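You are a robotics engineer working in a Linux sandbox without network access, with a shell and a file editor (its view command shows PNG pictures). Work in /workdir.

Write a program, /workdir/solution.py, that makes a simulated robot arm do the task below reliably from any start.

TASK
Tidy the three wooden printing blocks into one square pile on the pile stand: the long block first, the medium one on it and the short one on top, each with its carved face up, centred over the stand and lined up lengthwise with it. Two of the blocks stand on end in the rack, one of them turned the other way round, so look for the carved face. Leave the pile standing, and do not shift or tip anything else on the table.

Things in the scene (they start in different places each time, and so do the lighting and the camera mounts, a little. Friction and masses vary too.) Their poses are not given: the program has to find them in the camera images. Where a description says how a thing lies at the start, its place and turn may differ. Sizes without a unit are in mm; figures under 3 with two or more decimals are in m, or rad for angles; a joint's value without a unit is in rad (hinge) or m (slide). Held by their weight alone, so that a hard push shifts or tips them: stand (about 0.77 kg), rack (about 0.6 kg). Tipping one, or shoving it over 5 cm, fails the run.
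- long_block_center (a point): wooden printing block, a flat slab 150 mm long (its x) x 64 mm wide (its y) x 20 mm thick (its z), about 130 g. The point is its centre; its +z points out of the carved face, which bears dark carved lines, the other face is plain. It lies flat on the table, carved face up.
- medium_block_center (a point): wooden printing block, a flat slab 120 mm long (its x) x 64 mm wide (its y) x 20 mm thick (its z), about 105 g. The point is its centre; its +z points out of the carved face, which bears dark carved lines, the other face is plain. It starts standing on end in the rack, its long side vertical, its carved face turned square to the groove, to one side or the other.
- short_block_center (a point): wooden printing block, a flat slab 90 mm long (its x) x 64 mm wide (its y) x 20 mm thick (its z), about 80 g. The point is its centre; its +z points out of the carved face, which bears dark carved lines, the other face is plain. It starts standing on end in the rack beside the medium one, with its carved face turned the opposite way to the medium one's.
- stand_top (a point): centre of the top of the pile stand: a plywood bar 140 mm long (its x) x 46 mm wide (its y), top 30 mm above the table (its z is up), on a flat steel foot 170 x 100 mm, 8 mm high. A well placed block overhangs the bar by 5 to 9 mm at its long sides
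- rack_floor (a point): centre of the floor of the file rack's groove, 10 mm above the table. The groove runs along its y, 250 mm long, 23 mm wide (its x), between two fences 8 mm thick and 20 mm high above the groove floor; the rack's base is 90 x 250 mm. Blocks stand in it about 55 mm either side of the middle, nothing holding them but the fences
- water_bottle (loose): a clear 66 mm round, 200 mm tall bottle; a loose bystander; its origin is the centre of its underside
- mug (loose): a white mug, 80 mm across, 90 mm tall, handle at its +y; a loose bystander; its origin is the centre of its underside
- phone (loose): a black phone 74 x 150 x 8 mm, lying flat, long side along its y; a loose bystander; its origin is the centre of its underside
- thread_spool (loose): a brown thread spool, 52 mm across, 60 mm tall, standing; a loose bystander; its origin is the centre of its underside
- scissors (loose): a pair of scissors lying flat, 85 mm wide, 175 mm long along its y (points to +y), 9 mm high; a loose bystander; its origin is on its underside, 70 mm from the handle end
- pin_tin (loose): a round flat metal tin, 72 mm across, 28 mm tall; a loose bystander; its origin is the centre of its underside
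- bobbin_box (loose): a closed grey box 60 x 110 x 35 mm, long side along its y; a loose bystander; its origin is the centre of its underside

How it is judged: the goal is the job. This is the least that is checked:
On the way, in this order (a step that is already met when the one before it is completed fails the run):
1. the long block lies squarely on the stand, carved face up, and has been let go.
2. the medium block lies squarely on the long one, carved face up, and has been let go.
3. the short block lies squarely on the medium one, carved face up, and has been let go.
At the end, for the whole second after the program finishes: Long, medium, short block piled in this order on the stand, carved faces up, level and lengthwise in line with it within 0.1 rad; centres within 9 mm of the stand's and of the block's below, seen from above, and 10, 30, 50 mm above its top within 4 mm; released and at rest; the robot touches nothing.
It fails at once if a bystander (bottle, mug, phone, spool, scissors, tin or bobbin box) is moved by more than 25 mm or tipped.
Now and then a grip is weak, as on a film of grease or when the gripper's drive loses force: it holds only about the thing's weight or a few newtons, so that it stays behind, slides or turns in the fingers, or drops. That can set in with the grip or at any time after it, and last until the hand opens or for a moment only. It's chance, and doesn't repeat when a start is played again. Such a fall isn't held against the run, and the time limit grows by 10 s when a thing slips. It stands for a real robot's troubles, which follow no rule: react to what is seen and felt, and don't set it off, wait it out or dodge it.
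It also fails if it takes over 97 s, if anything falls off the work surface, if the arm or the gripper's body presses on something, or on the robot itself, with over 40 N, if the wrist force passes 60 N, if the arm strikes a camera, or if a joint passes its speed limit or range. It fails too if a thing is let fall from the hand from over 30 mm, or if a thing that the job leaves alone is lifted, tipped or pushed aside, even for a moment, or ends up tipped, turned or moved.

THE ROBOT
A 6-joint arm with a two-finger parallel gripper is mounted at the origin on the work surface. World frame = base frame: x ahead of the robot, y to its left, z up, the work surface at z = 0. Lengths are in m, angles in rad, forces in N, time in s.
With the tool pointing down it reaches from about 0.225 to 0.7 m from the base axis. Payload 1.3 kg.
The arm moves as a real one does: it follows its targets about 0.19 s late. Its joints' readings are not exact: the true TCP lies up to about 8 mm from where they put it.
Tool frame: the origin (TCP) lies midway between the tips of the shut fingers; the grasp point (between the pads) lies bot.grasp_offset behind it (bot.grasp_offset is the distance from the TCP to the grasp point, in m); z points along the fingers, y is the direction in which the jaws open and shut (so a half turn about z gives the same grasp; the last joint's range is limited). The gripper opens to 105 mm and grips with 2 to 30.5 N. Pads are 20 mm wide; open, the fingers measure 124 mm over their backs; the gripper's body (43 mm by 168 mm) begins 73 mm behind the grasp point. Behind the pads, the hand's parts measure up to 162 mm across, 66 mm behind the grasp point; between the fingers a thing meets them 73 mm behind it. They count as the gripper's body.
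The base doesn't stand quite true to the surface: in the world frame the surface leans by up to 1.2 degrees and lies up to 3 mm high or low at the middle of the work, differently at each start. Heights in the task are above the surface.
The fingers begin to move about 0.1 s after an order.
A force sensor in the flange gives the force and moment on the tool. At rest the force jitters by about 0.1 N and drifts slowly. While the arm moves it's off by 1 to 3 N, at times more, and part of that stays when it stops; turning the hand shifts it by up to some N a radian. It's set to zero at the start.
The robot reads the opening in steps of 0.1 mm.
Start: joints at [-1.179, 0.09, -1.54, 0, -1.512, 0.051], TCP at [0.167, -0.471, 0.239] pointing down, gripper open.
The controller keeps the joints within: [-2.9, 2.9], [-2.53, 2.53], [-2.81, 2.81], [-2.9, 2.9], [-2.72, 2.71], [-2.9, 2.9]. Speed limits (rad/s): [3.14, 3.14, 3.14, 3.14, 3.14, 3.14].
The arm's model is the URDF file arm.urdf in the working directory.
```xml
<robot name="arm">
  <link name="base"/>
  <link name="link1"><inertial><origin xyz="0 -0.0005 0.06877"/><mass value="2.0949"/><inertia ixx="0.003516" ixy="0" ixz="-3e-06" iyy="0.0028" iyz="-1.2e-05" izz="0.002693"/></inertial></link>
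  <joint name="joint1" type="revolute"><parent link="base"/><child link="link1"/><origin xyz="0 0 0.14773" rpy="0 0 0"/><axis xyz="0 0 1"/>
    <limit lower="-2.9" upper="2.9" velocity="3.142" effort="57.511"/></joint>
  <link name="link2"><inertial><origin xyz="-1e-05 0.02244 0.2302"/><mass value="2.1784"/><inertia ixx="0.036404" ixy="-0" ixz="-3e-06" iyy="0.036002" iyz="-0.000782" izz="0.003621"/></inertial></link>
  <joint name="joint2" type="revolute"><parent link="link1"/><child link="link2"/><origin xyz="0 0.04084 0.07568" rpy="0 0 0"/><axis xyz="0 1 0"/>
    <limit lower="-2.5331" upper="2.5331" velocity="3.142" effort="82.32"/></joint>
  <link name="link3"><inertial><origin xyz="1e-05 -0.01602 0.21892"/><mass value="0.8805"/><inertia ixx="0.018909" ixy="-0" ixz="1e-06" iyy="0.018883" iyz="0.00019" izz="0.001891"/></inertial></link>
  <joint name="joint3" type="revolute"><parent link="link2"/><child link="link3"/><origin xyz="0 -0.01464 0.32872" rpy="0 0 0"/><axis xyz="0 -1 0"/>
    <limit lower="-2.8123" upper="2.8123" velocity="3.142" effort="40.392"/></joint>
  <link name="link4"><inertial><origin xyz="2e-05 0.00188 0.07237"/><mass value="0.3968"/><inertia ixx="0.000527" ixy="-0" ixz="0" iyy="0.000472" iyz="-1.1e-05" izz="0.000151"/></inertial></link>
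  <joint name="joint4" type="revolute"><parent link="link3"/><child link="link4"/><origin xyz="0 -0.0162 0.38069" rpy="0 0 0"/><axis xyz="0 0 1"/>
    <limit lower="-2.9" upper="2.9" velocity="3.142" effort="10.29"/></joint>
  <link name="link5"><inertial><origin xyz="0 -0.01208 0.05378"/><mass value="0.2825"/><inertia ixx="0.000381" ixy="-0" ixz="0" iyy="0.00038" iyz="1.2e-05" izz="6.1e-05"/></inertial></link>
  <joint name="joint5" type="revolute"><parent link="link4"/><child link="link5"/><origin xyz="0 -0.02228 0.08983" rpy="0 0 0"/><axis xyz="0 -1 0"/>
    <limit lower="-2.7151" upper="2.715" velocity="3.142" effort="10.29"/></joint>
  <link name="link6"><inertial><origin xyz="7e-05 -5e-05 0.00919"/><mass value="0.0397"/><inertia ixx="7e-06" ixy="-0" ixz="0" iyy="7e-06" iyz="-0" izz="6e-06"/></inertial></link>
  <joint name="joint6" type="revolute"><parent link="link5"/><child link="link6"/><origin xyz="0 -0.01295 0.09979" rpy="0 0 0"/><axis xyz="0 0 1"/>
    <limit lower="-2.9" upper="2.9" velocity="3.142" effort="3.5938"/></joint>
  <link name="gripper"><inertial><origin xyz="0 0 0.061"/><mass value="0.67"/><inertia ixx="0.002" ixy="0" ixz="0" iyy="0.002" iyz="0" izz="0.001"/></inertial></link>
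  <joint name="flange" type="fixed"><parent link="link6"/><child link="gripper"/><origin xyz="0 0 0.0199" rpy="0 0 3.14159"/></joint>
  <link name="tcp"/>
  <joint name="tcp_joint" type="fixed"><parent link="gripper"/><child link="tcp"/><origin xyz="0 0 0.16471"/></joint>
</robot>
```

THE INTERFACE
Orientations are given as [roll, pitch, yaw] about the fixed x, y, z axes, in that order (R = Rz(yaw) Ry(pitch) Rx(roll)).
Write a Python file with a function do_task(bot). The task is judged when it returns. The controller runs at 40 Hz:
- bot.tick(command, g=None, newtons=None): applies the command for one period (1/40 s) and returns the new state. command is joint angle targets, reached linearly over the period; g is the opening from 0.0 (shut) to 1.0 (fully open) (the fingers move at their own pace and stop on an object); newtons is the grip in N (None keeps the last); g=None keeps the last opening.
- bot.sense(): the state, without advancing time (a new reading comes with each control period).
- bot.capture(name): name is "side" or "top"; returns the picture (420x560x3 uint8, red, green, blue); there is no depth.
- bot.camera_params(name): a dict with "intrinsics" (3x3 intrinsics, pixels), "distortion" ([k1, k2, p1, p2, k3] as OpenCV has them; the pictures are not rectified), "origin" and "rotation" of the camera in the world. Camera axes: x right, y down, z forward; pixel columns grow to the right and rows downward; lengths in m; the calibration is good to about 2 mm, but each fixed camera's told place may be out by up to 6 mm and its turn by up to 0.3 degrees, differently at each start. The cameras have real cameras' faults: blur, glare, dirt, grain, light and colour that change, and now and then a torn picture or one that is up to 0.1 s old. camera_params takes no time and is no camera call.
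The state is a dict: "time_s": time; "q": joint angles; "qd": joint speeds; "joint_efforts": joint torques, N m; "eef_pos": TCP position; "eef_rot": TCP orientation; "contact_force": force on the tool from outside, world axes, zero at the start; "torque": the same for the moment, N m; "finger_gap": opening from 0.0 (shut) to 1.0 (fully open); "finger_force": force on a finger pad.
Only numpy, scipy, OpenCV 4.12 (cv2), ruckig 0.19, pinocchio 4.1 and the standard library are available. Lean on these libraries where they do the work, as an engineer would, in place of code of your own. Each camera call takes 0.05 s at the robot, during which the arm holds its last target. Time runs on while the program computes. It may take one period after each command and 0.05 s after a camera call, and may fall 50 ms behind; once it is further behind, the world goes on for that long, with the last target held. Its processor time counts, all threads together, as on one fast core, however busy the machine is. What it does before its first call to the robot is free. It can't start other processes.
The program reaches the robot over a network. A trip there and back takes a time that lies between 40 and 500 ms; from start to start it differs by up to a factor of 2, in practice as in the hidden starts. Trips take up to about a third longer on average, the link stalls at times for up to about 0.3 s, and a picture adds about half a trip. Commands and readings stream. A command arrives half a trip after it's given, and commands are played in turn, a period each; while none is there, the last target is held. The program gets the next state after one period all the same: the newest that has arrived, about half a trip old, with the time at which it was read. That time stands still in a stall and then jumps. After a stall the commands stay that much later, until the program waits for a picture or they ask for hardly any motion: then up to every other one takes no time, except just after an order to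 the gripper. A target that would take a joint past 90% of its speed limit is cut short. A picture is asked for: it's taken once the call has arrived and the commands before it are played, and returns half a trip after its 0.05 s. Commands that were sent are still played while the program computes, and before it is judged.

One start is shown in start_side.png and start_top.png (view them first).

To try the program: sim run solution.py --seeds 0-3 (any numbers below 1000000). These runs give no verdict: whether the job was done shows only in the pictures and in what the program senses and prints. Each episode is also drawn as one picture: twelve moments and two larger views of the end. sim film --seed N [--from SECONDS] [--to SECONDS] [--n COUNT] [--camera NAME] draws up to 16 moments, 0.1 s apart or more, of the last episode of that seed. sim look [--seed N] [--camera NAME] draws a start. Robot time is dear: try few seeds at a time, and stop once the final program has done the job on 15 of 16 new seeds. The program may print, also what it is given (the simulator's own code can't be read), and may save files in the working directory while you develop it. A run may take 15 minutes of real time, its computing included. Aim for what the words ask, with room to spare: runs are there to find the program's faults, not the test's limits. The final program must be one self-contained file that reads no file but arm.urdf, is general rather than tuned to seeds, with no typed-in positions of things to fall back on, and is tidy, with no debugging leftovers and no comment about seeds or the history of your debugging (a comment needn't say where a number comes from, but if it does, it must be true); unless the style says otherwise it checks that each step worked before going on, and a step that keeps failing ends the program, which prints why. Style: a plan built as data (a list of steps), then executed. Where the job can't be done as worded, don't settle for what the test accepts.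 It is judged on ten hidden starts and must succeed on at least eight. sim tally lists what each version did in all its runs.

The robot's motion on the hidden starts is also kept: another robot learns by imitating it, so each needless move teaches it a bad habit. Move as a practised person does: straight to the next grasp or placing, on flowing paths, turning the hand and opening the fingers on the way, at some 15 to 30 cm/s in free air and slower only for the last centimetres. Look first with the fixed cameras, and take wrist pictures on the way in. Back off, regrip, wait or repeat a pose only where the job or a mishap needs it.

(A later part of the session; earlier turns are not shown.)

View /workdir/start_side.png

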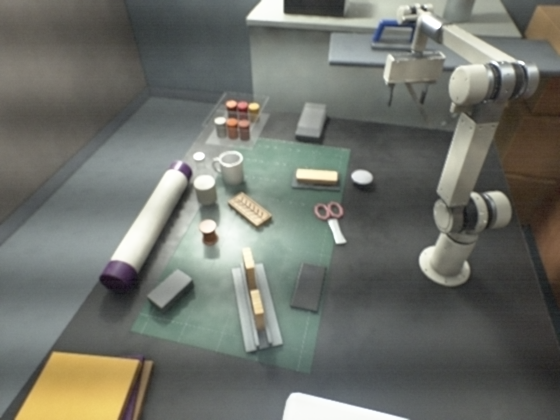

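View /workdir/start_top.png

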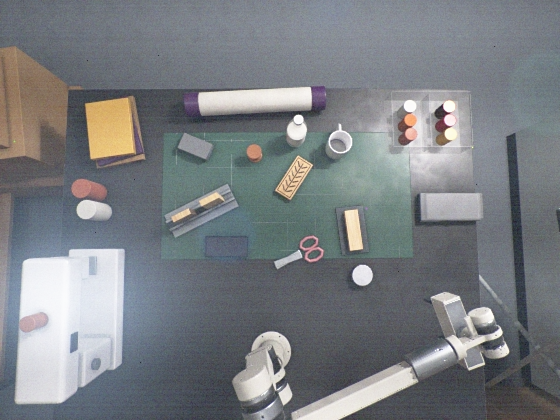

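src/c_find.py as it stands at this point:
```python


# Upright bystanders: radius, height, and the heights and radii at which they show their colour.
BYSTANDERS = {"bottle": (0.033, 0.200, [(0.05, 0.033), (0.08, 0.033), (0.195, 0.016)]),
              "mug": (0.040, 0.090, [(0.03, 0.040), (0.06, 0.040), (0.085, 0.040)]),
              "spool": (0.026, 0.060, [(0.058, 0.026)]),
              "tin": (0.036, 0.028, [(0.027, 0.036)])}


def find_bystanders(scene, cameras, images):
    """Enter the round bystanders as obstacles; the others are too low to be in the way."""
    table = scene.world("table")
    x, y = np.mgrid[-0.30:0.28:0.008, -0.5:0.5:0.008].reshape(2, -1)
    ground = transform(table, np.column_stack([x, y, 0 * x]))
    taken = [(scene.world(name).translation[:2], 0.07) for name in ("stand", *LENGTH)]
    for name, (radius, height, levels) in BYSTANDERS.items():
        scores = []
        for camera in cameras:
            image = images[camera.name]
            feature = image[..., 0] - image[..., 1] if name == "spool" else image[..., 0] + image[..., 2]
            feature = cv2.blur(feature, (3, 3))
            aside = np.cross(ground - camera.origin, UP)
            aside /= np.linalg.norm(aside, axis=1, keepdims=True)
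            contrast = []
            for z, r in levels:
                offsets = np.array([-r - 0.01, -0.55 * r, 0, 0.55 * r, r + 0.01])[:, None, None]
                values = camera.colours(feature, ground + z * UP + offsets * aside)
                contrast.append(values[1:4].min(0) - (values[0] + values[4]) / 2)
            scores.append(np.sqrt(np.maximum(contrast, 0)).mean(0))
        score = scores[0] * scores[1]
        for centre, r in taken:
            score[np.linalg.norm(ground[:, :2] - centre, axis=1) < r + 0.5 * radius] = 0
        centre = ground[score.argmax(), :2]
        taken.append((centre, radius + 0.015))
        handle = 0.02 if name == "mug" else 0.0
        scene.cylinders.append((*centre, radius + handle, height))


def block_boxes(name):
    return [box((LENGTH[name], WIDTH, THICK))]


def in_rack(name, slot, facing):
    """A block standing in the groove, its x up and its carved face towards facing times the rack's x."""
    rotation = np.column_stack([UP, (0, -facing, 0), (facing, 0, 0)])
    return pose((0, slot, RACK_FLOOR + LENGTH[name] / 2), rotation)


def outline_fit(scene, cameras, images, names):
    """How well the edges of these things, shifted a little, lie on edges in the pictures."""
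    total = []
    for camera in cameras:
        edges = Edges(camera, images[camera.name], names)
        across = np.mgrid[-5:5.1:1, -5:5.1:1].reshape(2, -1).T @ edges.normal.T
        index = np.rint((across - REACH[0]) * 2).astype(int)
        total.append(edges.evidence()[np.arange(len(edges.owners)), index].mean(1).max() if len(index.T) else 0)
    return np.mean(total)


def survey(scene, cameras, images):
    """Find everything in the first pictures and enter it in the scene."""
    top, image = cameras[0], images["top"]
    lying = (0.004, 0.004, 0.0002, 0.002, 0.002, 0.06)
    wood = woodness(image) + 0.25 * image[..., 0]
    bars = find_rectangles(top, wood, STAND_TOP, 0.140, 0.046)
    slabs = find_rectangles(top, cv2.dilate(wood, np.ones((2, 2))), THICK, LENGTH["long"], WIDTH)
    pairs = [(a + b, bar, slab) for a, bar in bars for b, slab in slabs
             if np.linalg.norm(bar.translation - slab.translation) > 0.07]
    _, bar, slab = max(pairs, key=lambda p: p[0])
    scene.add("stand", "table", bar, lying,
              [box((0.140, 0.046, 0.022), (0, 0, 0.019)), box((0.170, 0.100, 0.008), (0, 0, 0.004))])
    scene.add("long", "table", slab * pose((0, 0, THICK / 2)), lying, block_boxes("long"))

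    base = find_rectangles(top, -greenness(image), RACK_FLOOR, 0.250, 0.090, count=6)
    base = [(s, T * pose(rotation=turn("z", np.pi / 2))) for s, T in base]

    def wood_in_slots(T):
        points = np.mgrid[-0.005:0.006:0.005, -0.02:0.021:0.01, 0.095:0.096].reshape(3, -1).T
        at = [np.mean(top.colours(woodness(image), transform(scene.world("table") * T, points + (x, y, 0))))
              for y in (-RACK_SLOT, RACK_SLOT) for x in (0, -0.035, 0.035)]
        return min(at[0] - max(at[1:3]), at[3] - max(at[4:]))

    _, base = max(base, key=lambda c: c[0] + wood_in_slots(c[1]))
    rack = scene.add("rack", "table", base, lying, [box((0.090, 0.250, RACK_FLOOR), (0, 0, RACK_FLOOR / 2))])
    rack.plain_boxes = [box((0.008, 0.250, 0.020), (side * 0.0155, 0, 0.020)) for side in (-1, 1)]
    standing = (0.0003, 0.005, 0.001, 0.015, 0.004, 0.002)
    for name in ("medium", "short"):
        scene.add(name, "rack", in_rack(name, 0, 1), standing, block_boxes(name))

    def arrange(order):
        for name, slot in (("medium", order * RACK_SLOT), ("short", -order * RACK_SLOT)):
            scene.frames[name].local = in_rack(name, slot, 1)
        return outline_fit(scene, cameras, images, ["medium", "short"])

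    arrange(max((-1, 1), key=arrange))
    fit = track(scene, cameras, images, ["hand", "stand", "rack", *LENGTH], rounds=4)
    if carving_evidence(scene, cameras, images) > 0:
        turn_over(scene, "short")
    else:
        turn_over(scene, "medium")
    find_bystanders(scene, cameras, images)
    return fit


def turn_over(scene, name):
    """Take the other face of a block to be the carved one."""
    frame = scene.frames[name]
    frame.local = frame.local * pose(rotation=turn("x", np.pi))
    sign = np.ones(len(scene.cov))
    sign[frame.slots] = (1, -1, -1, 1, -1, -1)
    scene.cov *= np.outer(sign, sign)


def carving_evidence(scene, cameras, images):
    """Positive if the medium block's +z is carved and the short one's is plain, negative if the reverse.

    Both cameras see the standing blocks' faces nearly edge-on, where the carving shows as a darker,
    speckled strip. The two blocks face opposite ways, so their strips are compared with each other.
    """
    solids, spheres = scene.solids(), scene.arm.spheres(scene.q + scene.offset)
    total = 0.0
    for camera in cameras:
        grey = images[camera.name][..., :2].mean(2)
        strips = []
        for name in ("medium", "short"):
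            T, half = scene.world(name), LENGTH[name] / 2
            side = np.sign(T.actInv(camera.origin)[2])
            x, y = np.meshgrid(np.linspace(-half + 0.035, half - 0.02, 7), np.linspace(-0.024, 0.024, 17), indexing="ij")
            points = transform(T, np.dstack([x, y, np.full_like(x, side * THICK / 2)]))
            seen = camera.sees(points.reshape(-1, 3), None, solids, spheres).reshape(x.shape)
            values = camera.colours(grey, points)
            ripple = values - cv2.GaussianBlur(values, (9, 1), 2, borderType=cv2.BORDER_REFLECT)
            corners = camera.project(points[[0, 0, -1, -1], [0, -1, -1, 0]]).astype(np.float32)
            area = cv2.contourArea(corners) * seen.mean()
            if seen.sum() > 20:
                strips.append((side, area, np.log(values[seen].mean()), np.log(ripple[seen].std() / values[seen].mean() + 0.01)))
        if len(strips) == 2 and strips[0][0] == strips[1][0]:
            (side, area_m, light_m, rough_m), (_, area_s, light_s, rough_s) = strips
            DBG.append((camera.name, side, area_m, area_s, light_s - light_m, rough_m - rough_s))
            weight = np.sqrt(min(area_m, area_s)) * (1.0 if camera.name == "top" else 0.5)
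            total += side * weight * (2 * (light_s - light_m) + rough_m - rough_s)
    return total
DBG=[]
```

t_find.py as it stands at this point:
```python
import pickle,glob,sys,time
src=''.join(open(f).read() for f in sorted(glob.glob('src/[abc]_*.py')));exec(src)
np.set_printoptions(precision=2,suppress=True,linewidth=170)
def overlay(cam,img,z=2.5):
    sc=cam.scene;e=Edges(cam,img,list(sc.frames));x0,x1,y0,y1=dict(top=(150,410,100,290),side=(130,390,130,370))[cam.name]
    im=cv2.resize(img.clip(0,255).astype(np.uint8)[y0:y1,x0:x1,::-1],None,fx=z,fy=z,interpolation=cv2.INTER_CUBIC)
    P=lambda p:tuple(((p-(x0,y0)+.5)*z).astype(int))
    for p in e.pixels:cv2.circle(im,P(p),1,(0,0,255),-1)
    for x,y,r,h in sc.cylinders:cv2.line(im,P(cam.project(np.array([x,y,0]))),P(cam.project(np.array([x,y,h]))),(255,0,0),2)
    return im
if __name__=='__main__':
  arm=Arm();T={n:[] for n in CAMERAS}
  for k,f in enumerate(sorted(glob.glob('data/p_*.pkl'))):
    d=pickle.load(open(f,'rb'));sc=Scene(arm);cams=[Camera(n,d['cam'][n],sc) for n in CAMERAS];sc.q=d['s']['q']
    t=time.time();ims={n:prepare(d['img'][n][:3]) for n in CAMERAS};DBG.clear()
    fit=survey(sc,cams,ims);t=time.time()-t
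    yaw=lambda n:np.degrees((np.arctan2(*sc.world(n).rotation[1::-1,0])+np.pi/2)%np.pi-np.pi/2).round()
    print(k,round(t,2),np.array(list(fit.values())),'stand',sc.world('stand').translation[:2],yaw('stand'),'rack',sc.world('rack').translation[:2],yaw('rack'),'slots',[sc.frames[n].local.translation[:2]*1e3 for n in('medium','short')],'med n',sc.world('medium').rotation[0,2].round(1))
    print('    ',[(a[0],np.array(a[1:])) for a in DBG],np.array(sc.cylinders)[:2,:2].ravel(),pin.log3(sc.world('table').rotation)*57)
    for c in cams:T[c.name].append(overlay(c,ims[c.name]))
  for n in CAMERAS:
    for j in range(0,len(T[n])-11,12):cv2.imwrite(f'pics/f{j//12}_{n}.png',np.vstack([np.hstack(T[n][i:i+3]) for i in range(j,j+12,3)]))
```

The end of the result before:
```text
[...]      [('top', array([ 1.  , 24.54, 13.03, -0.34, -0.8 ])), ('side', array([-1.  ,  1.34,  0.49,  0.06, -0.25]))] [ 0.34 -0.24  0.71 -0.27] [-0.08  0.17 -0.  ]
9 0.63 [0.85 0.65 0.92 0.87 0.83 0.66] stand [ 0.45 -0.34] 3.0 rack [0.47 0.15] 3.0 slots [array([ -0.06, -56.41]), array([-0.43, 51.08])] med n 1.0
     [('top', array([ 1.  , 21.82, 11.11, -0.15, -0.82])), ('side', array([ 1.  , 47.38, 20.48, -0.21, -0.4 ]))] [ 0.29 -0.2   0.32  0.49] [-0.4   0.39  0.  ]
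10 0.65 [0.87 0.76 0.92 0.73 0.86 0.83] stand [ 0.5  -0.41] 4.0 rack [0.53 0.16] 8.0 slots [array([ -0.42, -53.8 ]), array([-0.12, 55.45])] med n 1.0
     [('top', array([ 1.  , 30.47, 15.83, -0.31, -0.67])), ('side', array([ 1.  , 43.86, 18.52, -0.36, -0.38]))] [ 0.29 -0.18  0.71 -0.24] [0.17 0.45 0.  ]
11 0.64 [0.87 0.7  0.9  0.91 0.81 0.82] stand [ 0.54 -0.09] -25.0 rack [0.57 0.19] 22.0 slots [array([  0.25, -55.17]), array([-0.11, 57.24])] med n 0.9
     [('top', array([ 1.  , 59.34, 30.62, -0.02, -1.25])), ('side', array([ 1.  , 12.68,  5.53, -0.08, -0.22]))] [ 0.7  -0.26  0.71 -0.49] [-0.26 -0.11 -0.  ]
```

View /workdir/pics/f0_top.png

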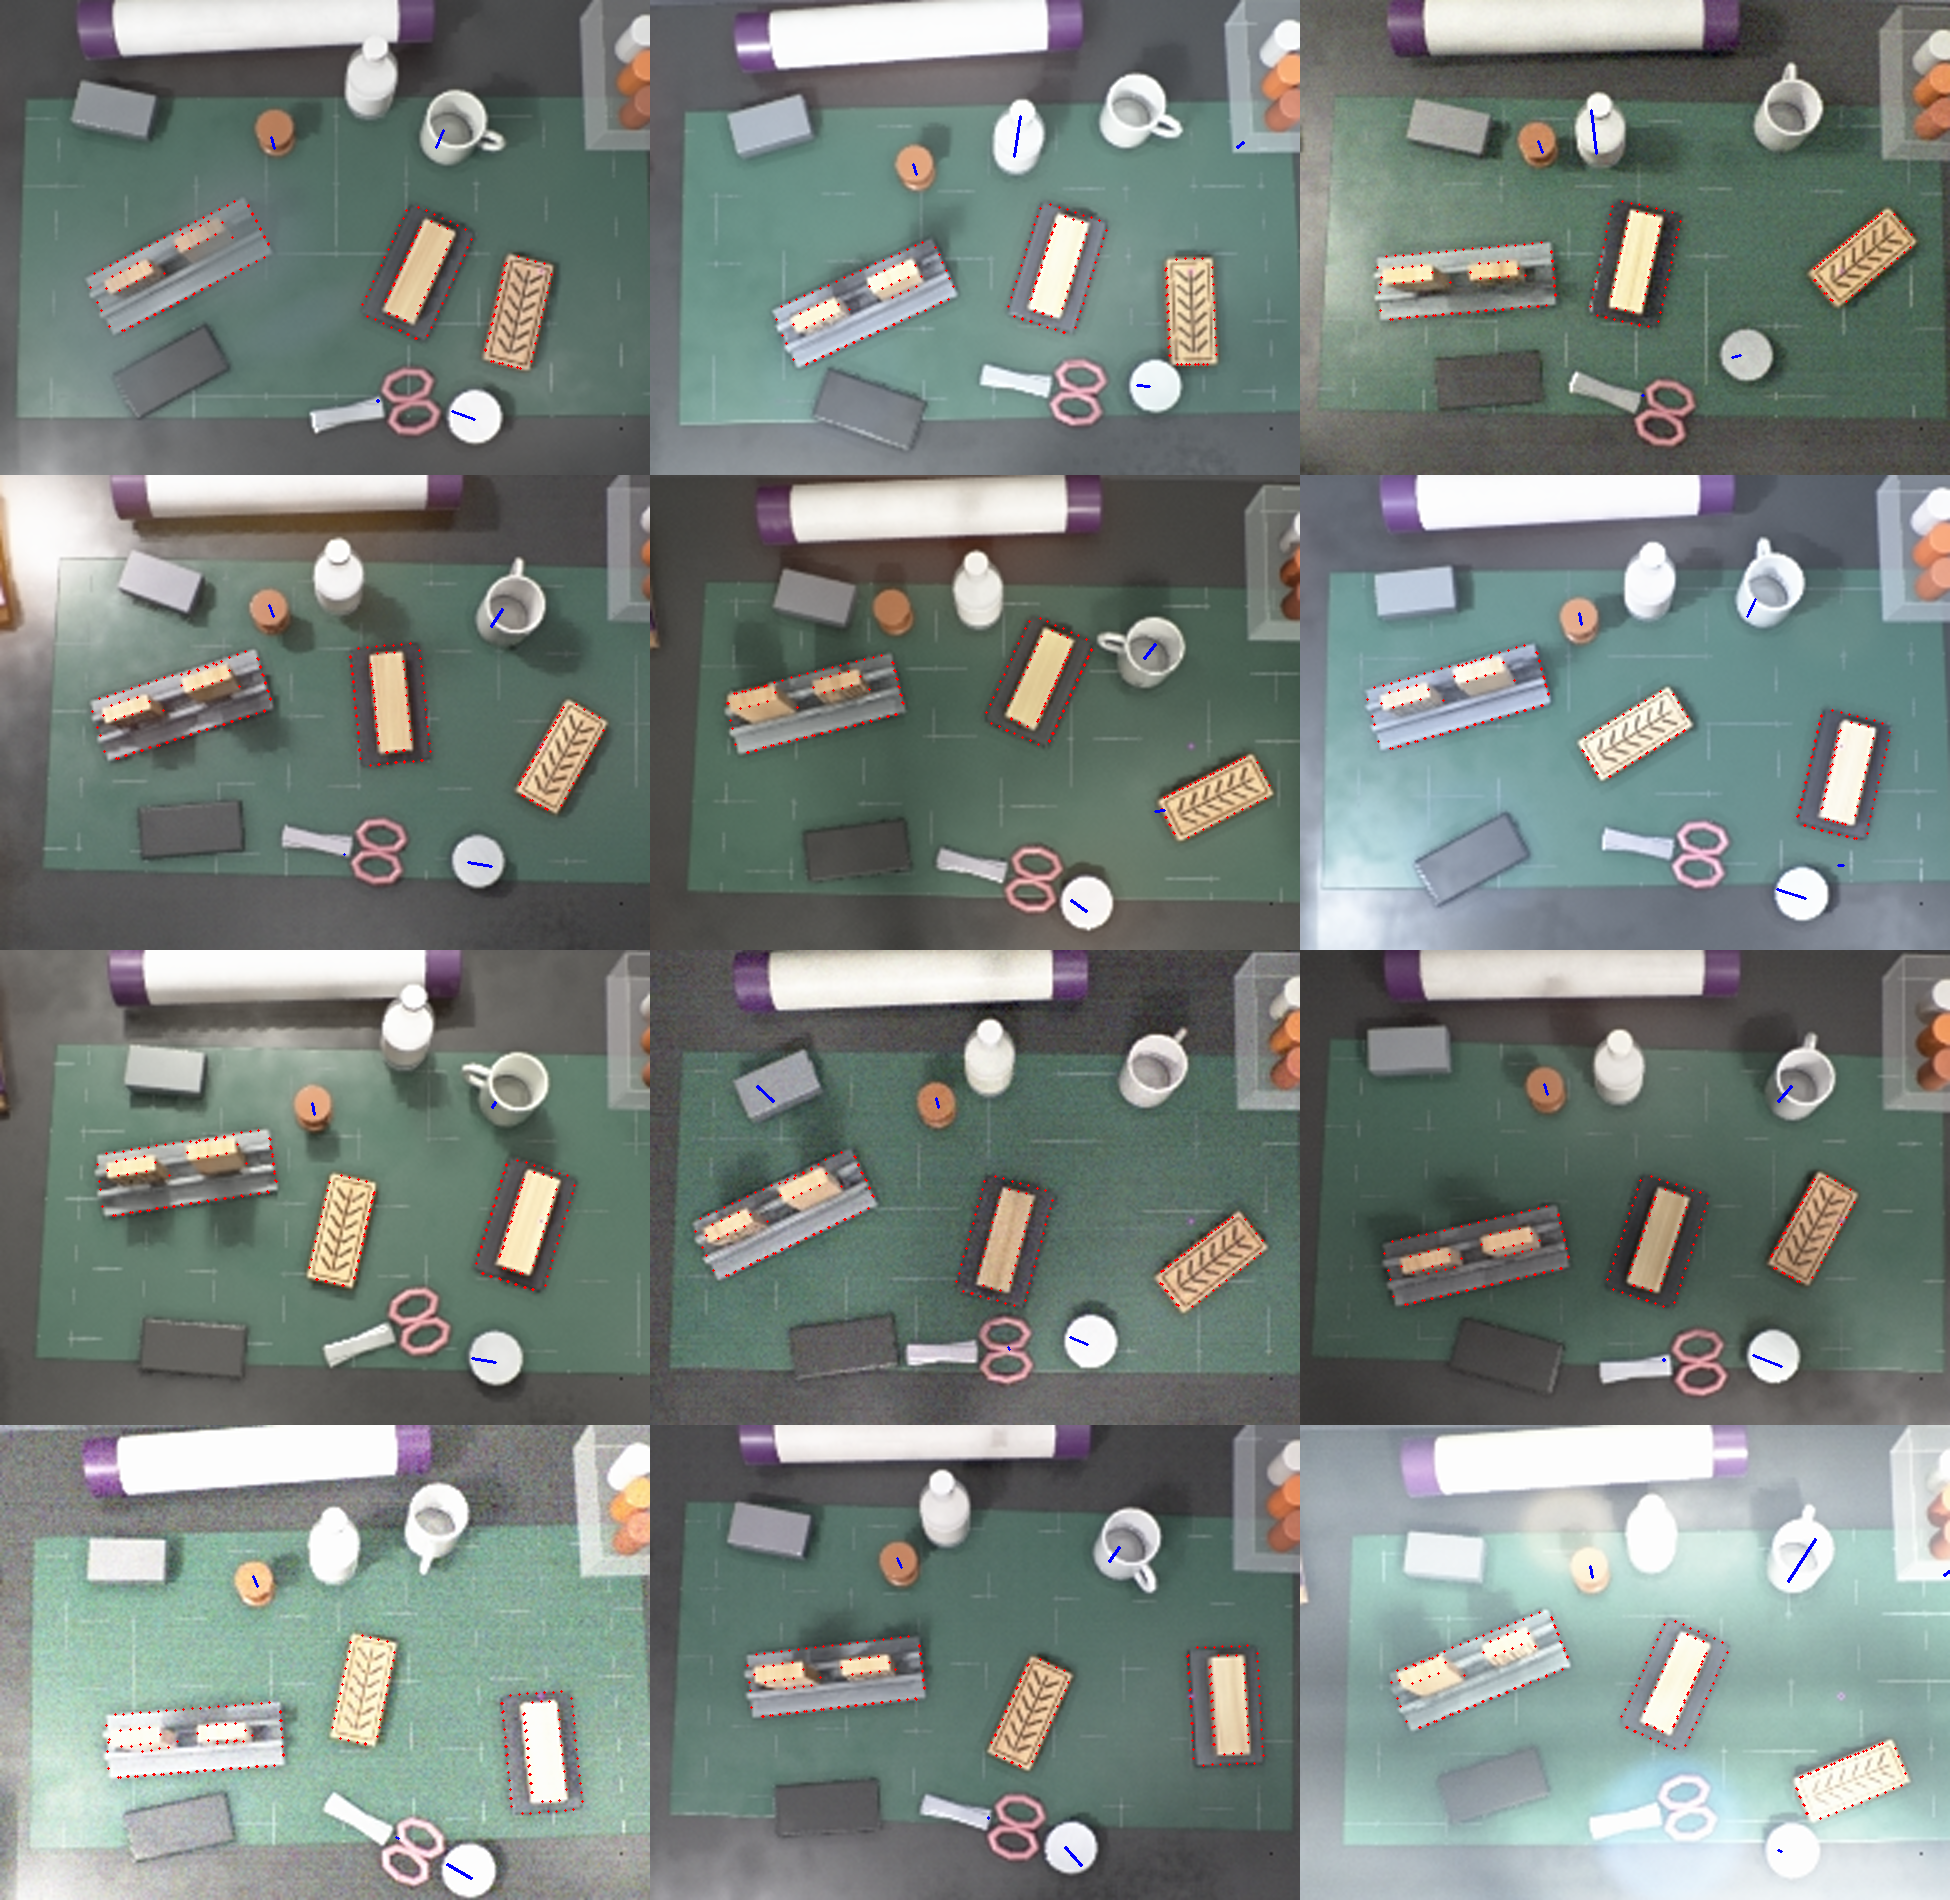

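```bash
cd /workdir; python3 - <<'E'
s=open('src/c_find.py').read()
s=s.replace("np.mgrid[-0.30:0.28:0.008, -0.5:0.5:0.008]","np.mgrid[-0.2:0.38:0.009, -0.45:0.45:0.009]")
s=s.replace("""            contrast = []
            for z, r in levels:
                offsets = np.array([-r - 0.01, -0.55 * r, 0, 0.55 * r, r + 0.01])[:, None, None]
                values = camera.colours(feature, ground + z * UP + offsets * aside)
                contrast.append(values[1:4].min(0) - (values[0] + values[4]) / 2)
            scores.append(np.sqrt(np.maximum(contrast, 0)).mean(0))
""","""            contrast = []
            for z, r in levels:
                middle = camera.project(ground + z * UP)
                outward = camera.project(ground + z * UP + r * aside) - middle
                reach = 1 + 0.01 / r
                values = sample(feature, middle + np.array([-reach, -0.6, 0, 0.6, reach])[:, None, None] * outward)
                contrast.append(values[1:4].min(0) - (values[0] + values[4]) / 2)
            scores.append(np.log(np.maximum(contrast, 0) + 5).mean(0))
""").replace("score = scores[0] * scores[1]","score = scores[0] + scores[1]")
s=s.replace("[(0.05, 0.033), (0.08, 0.033), (0.195, 0.016)]","[(0.05, 0.033), (0.09, 0.033), (0.185, 0.016), (0.197, 0.016)]")
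open('src/c_find.py','w').write(s)
E
OMP_NUM_THREADS=1 python3 t_find.py | grep -v top | cut -c1-30
```

View /workdir/pics/f0_side.png

```text
0 0.74 [0.91 0.91 0.91 0.8  0.
1 0.56 [0.86 0.84 0.9  0.87 0.
2 0.51 [0.86 0.76 0.92 0.83 0.
3 0.52 [0.85 0.75 0.87 0.78 0.
4 0.53 [0.89 0.7  0.91 0.72 0.
5 0.53 [0.78 0.85 0.92 0.98 0.
6 0.55 [0.81 0.75 0.91 0.75 0.
7 0.52 [0.84 0.73 0.85 0.72 0.
8 0.51 [0.73 0.8  0.9  0.77 0.
9 0.5 [0.85 0.65 0.92 0.87 0.8
10 0.54 [0.87 0.76 0.92 0.73 0
11 0.53 [0.87 0.7  0.9  0.91 0
```

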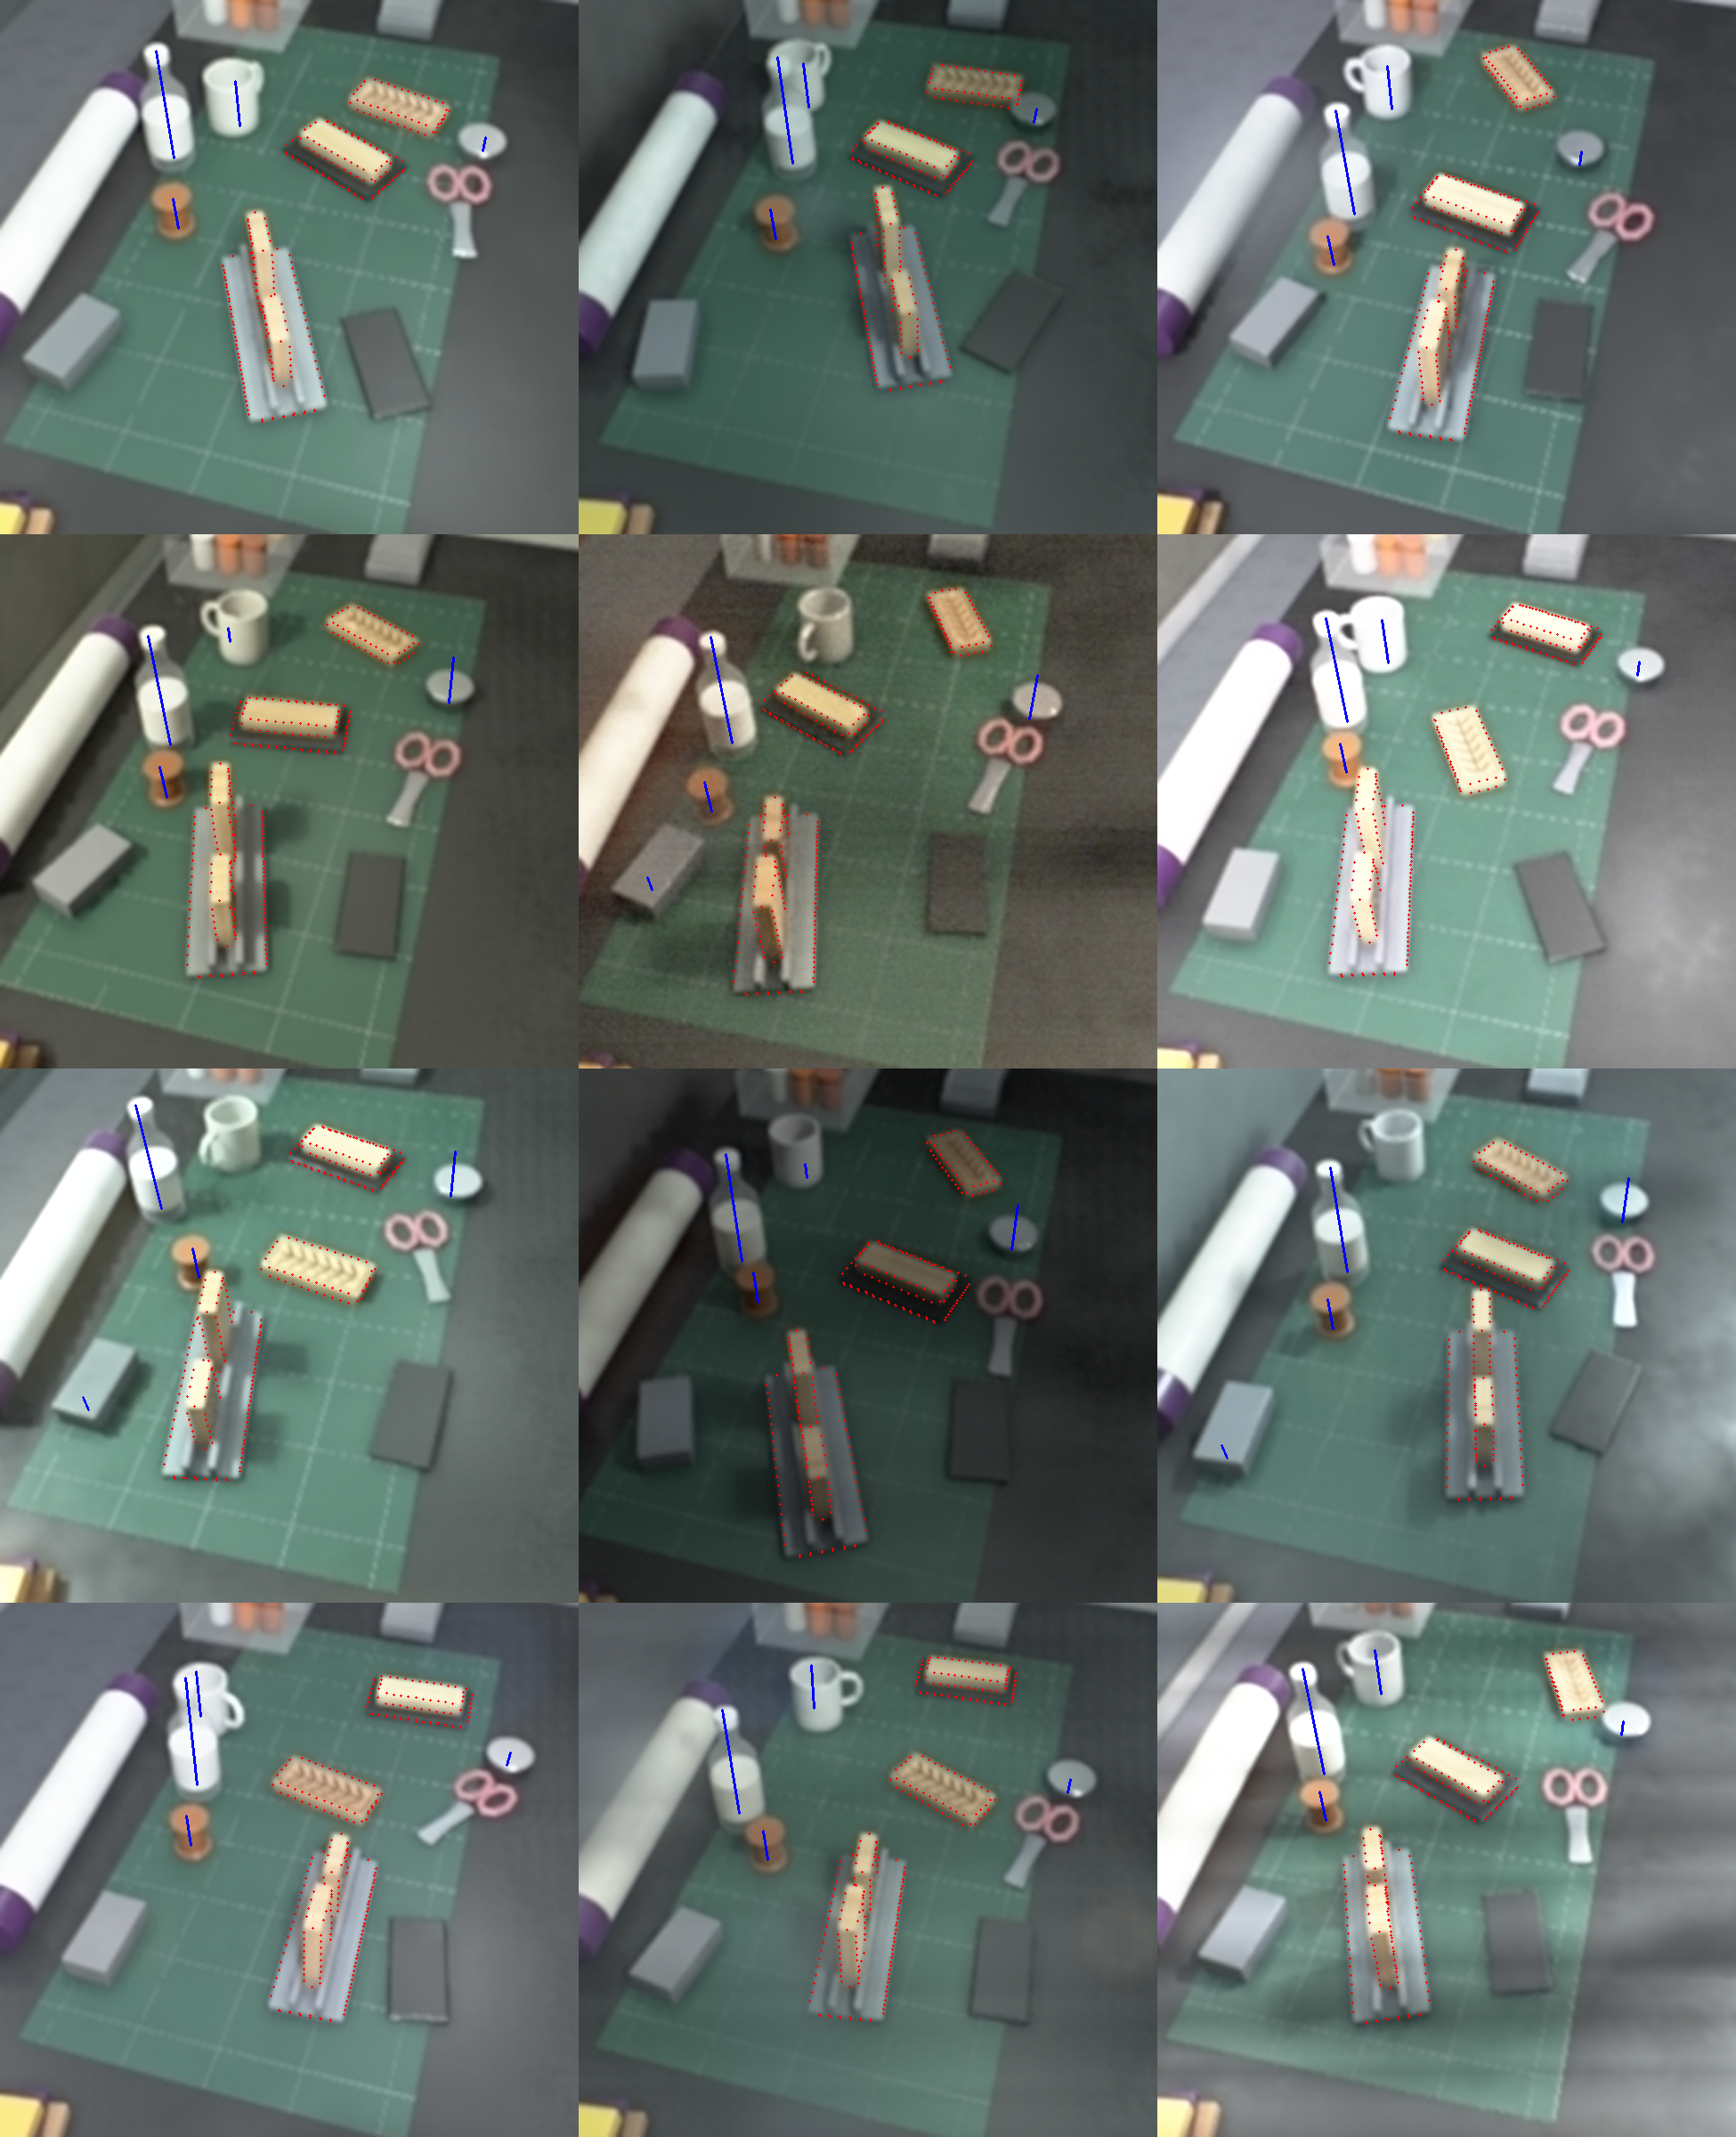

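```bash
cd /workdir; python3 - <<'E'
s=open('src/c_find.py').read()
a=s.index('# Upright bystanders');b=s.index('def block_boxes')
s=s[:a]+'''def ring(radius, z, count=8):
    angles = np.arange(count) * 2 * np.pi / count
    return [(radius * np.cos(a), radius * np.sin(a), z) for a in angles]


def flanks(radius, *heights):
    return [(side * radius, 0, z) for z in heights for side in (-1, 1)]


# Round bystanders: radius, height, points that show their colour and points just beside them.
# The points are given as (across the view, towards the camera, up).
BYSTANDERS = {
    "bottle": (0.033, 0.200, flanks(0.024, 0.05, 0.09) + ring(0.009, 0.195, 4), flanks(0.043, 0.07) + flanks(0.028, 0.195)),
    "mug": (0.060, 0.090, ring(0.037, 0.089) + [(0, 0.04, 0.02), (0, 0.04, 0.05)], flanks(0.051, 0.089, 0.04)),
    "spool": (0.026, 0.060, ring(0.018, 0.06, 4), flanks(0.036, 0.06)),
    "tin": (0.036, 0.028, ring(0.027, 0.028), ring(0.047, 0.028))}


def find_bystanders(scene, cameras, images):
    """Enter the round bystanders as obstacles; the others are too low to be in the way."""
    x, y = np.mgrid[-0.2:0.38:0.007, -0.45:0.45:0.007].reshape(2, -1)
    ground = transform(scene.world("table"), np.column_stack([x, y, 0 * x]))
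    taken = [(scene.world(name).translation[:2], 0.06) for name in ("stand", *LENGTH)]
    scores = dict.fromkeys(BYSTANDERS, 0.0)
    for camera in cameras:
        image = cv2.GaussianBlur(images[camera.name], (0, 0), 0.6)
        towards = (camera.origin - ground) * (1, 1, 0)
        towards /= np.linalg.norm(towards, axis=1, keepdims=True)
        for name, (_, height, own, beside) in BYSTANDERS.items():
            top = camera.project(ground + height * UP)
            axes = [camera.project(ground + height * UP + 0.03 * a) - top for a in (np.cross(UP, towards), towards)]
            axes = np.array([axes[0] / 0.03, axes[1] / 0.03, (top - camera.project(ground)) / height], np.float32)
            pixels = top + np.tensordot(np.array(own + beside, np.float32) - (0, 0, height), axes, 1)
            feature = image[..., 0] - image[..., 1] if name == "spool" else image[..., 0] + image[..., 2]
            values = sample(feature, pixels)
            contrast = values[:len(own)] - values[len(own):].mean(0)
            scores[name] = scores[name] + np.log(np.maximum(contrast, 0) + 5).mean(0)
    for name, (radius, height, _, _) in BYSTANDERS.items():
        for centre, r in taken:
            scores[name][np.linalg.norm(ground[:, :2] - centre, axis=1) < r + 0.02] = 0
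        centre = ground[scores[name].argmax(), :2]
        taken.append((centre, radius))
        scene.cylinders.append((*centre, radius, height))


'''+s[b:]
open('src/c_find.py','w').write(s)
E
sed -i 's/np.array(sc.cylinders)\[:2,:2\]/np.array(sc.cylinders)[:,:2]/' t_find.py; OMP_NUM_THREADS=1 python3 t_find.py | grep  top | sed 's/.*))\]//'
```

```text
 [ 0.78 -0.11  0.71 -0.22  0.72  0.03  0.32 -0.25] [ 0.41 -0.08 -0.  ]
 [ 0.7  -0.09  0.74 -0.25  0.68  0.05  0.36 -0.27] [-0.12  0.49 -0.  ]
 [ 0.71 -0.    0.75 -0.26  0.71  0.09  0.41 -0.21] [ 0.43 -0.28 -0.  ]
 [ 0.73 -0.03  0.7  -0.27  0.69  0.07  0.35 -0.23] [ 0.04 -0.69  0.  ]
 [ 0.74 -0.02  0.66 -0.27  0.72  0.1   0.31 -0.18] [-0.52  0.32  0.  ]
 [ 0.73 -0.08  0.73 -0.25  0.69  0.02  0.31 -0.27] [ 0.54 -0.12  0.  ]
 [ 0.78 -0.13  0.71 -0.28  0.68  0.    0.34 -0.25] [ 0.53 -0.52  0.  ]
 [ 0.75 -0.06  0.74 -0.29  0.69  0.01  0.36 -0.21] [-0.08  0.33  0.  ]
 [ 0.73 -0.04  0.72 -0.29  0.71  0.07  0.34 -0.26] [-0.08  0.17 -0.  ]
 [ 0.73 -0.05  0.78 -0.2   0.69  0.06  0.28 -0.23] [-0.4   0.39  0.  ]
 [ 0.75  0.01  0.72 -0.25  0.68  0.07  0.29 -0.18] [0.17 0.45 0.  ]
 [ 0.75 -0.06  0.72 -0.27  0.7   0.03  0.31 -0.25] [-0.26 -0.11 -0.  ]
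```

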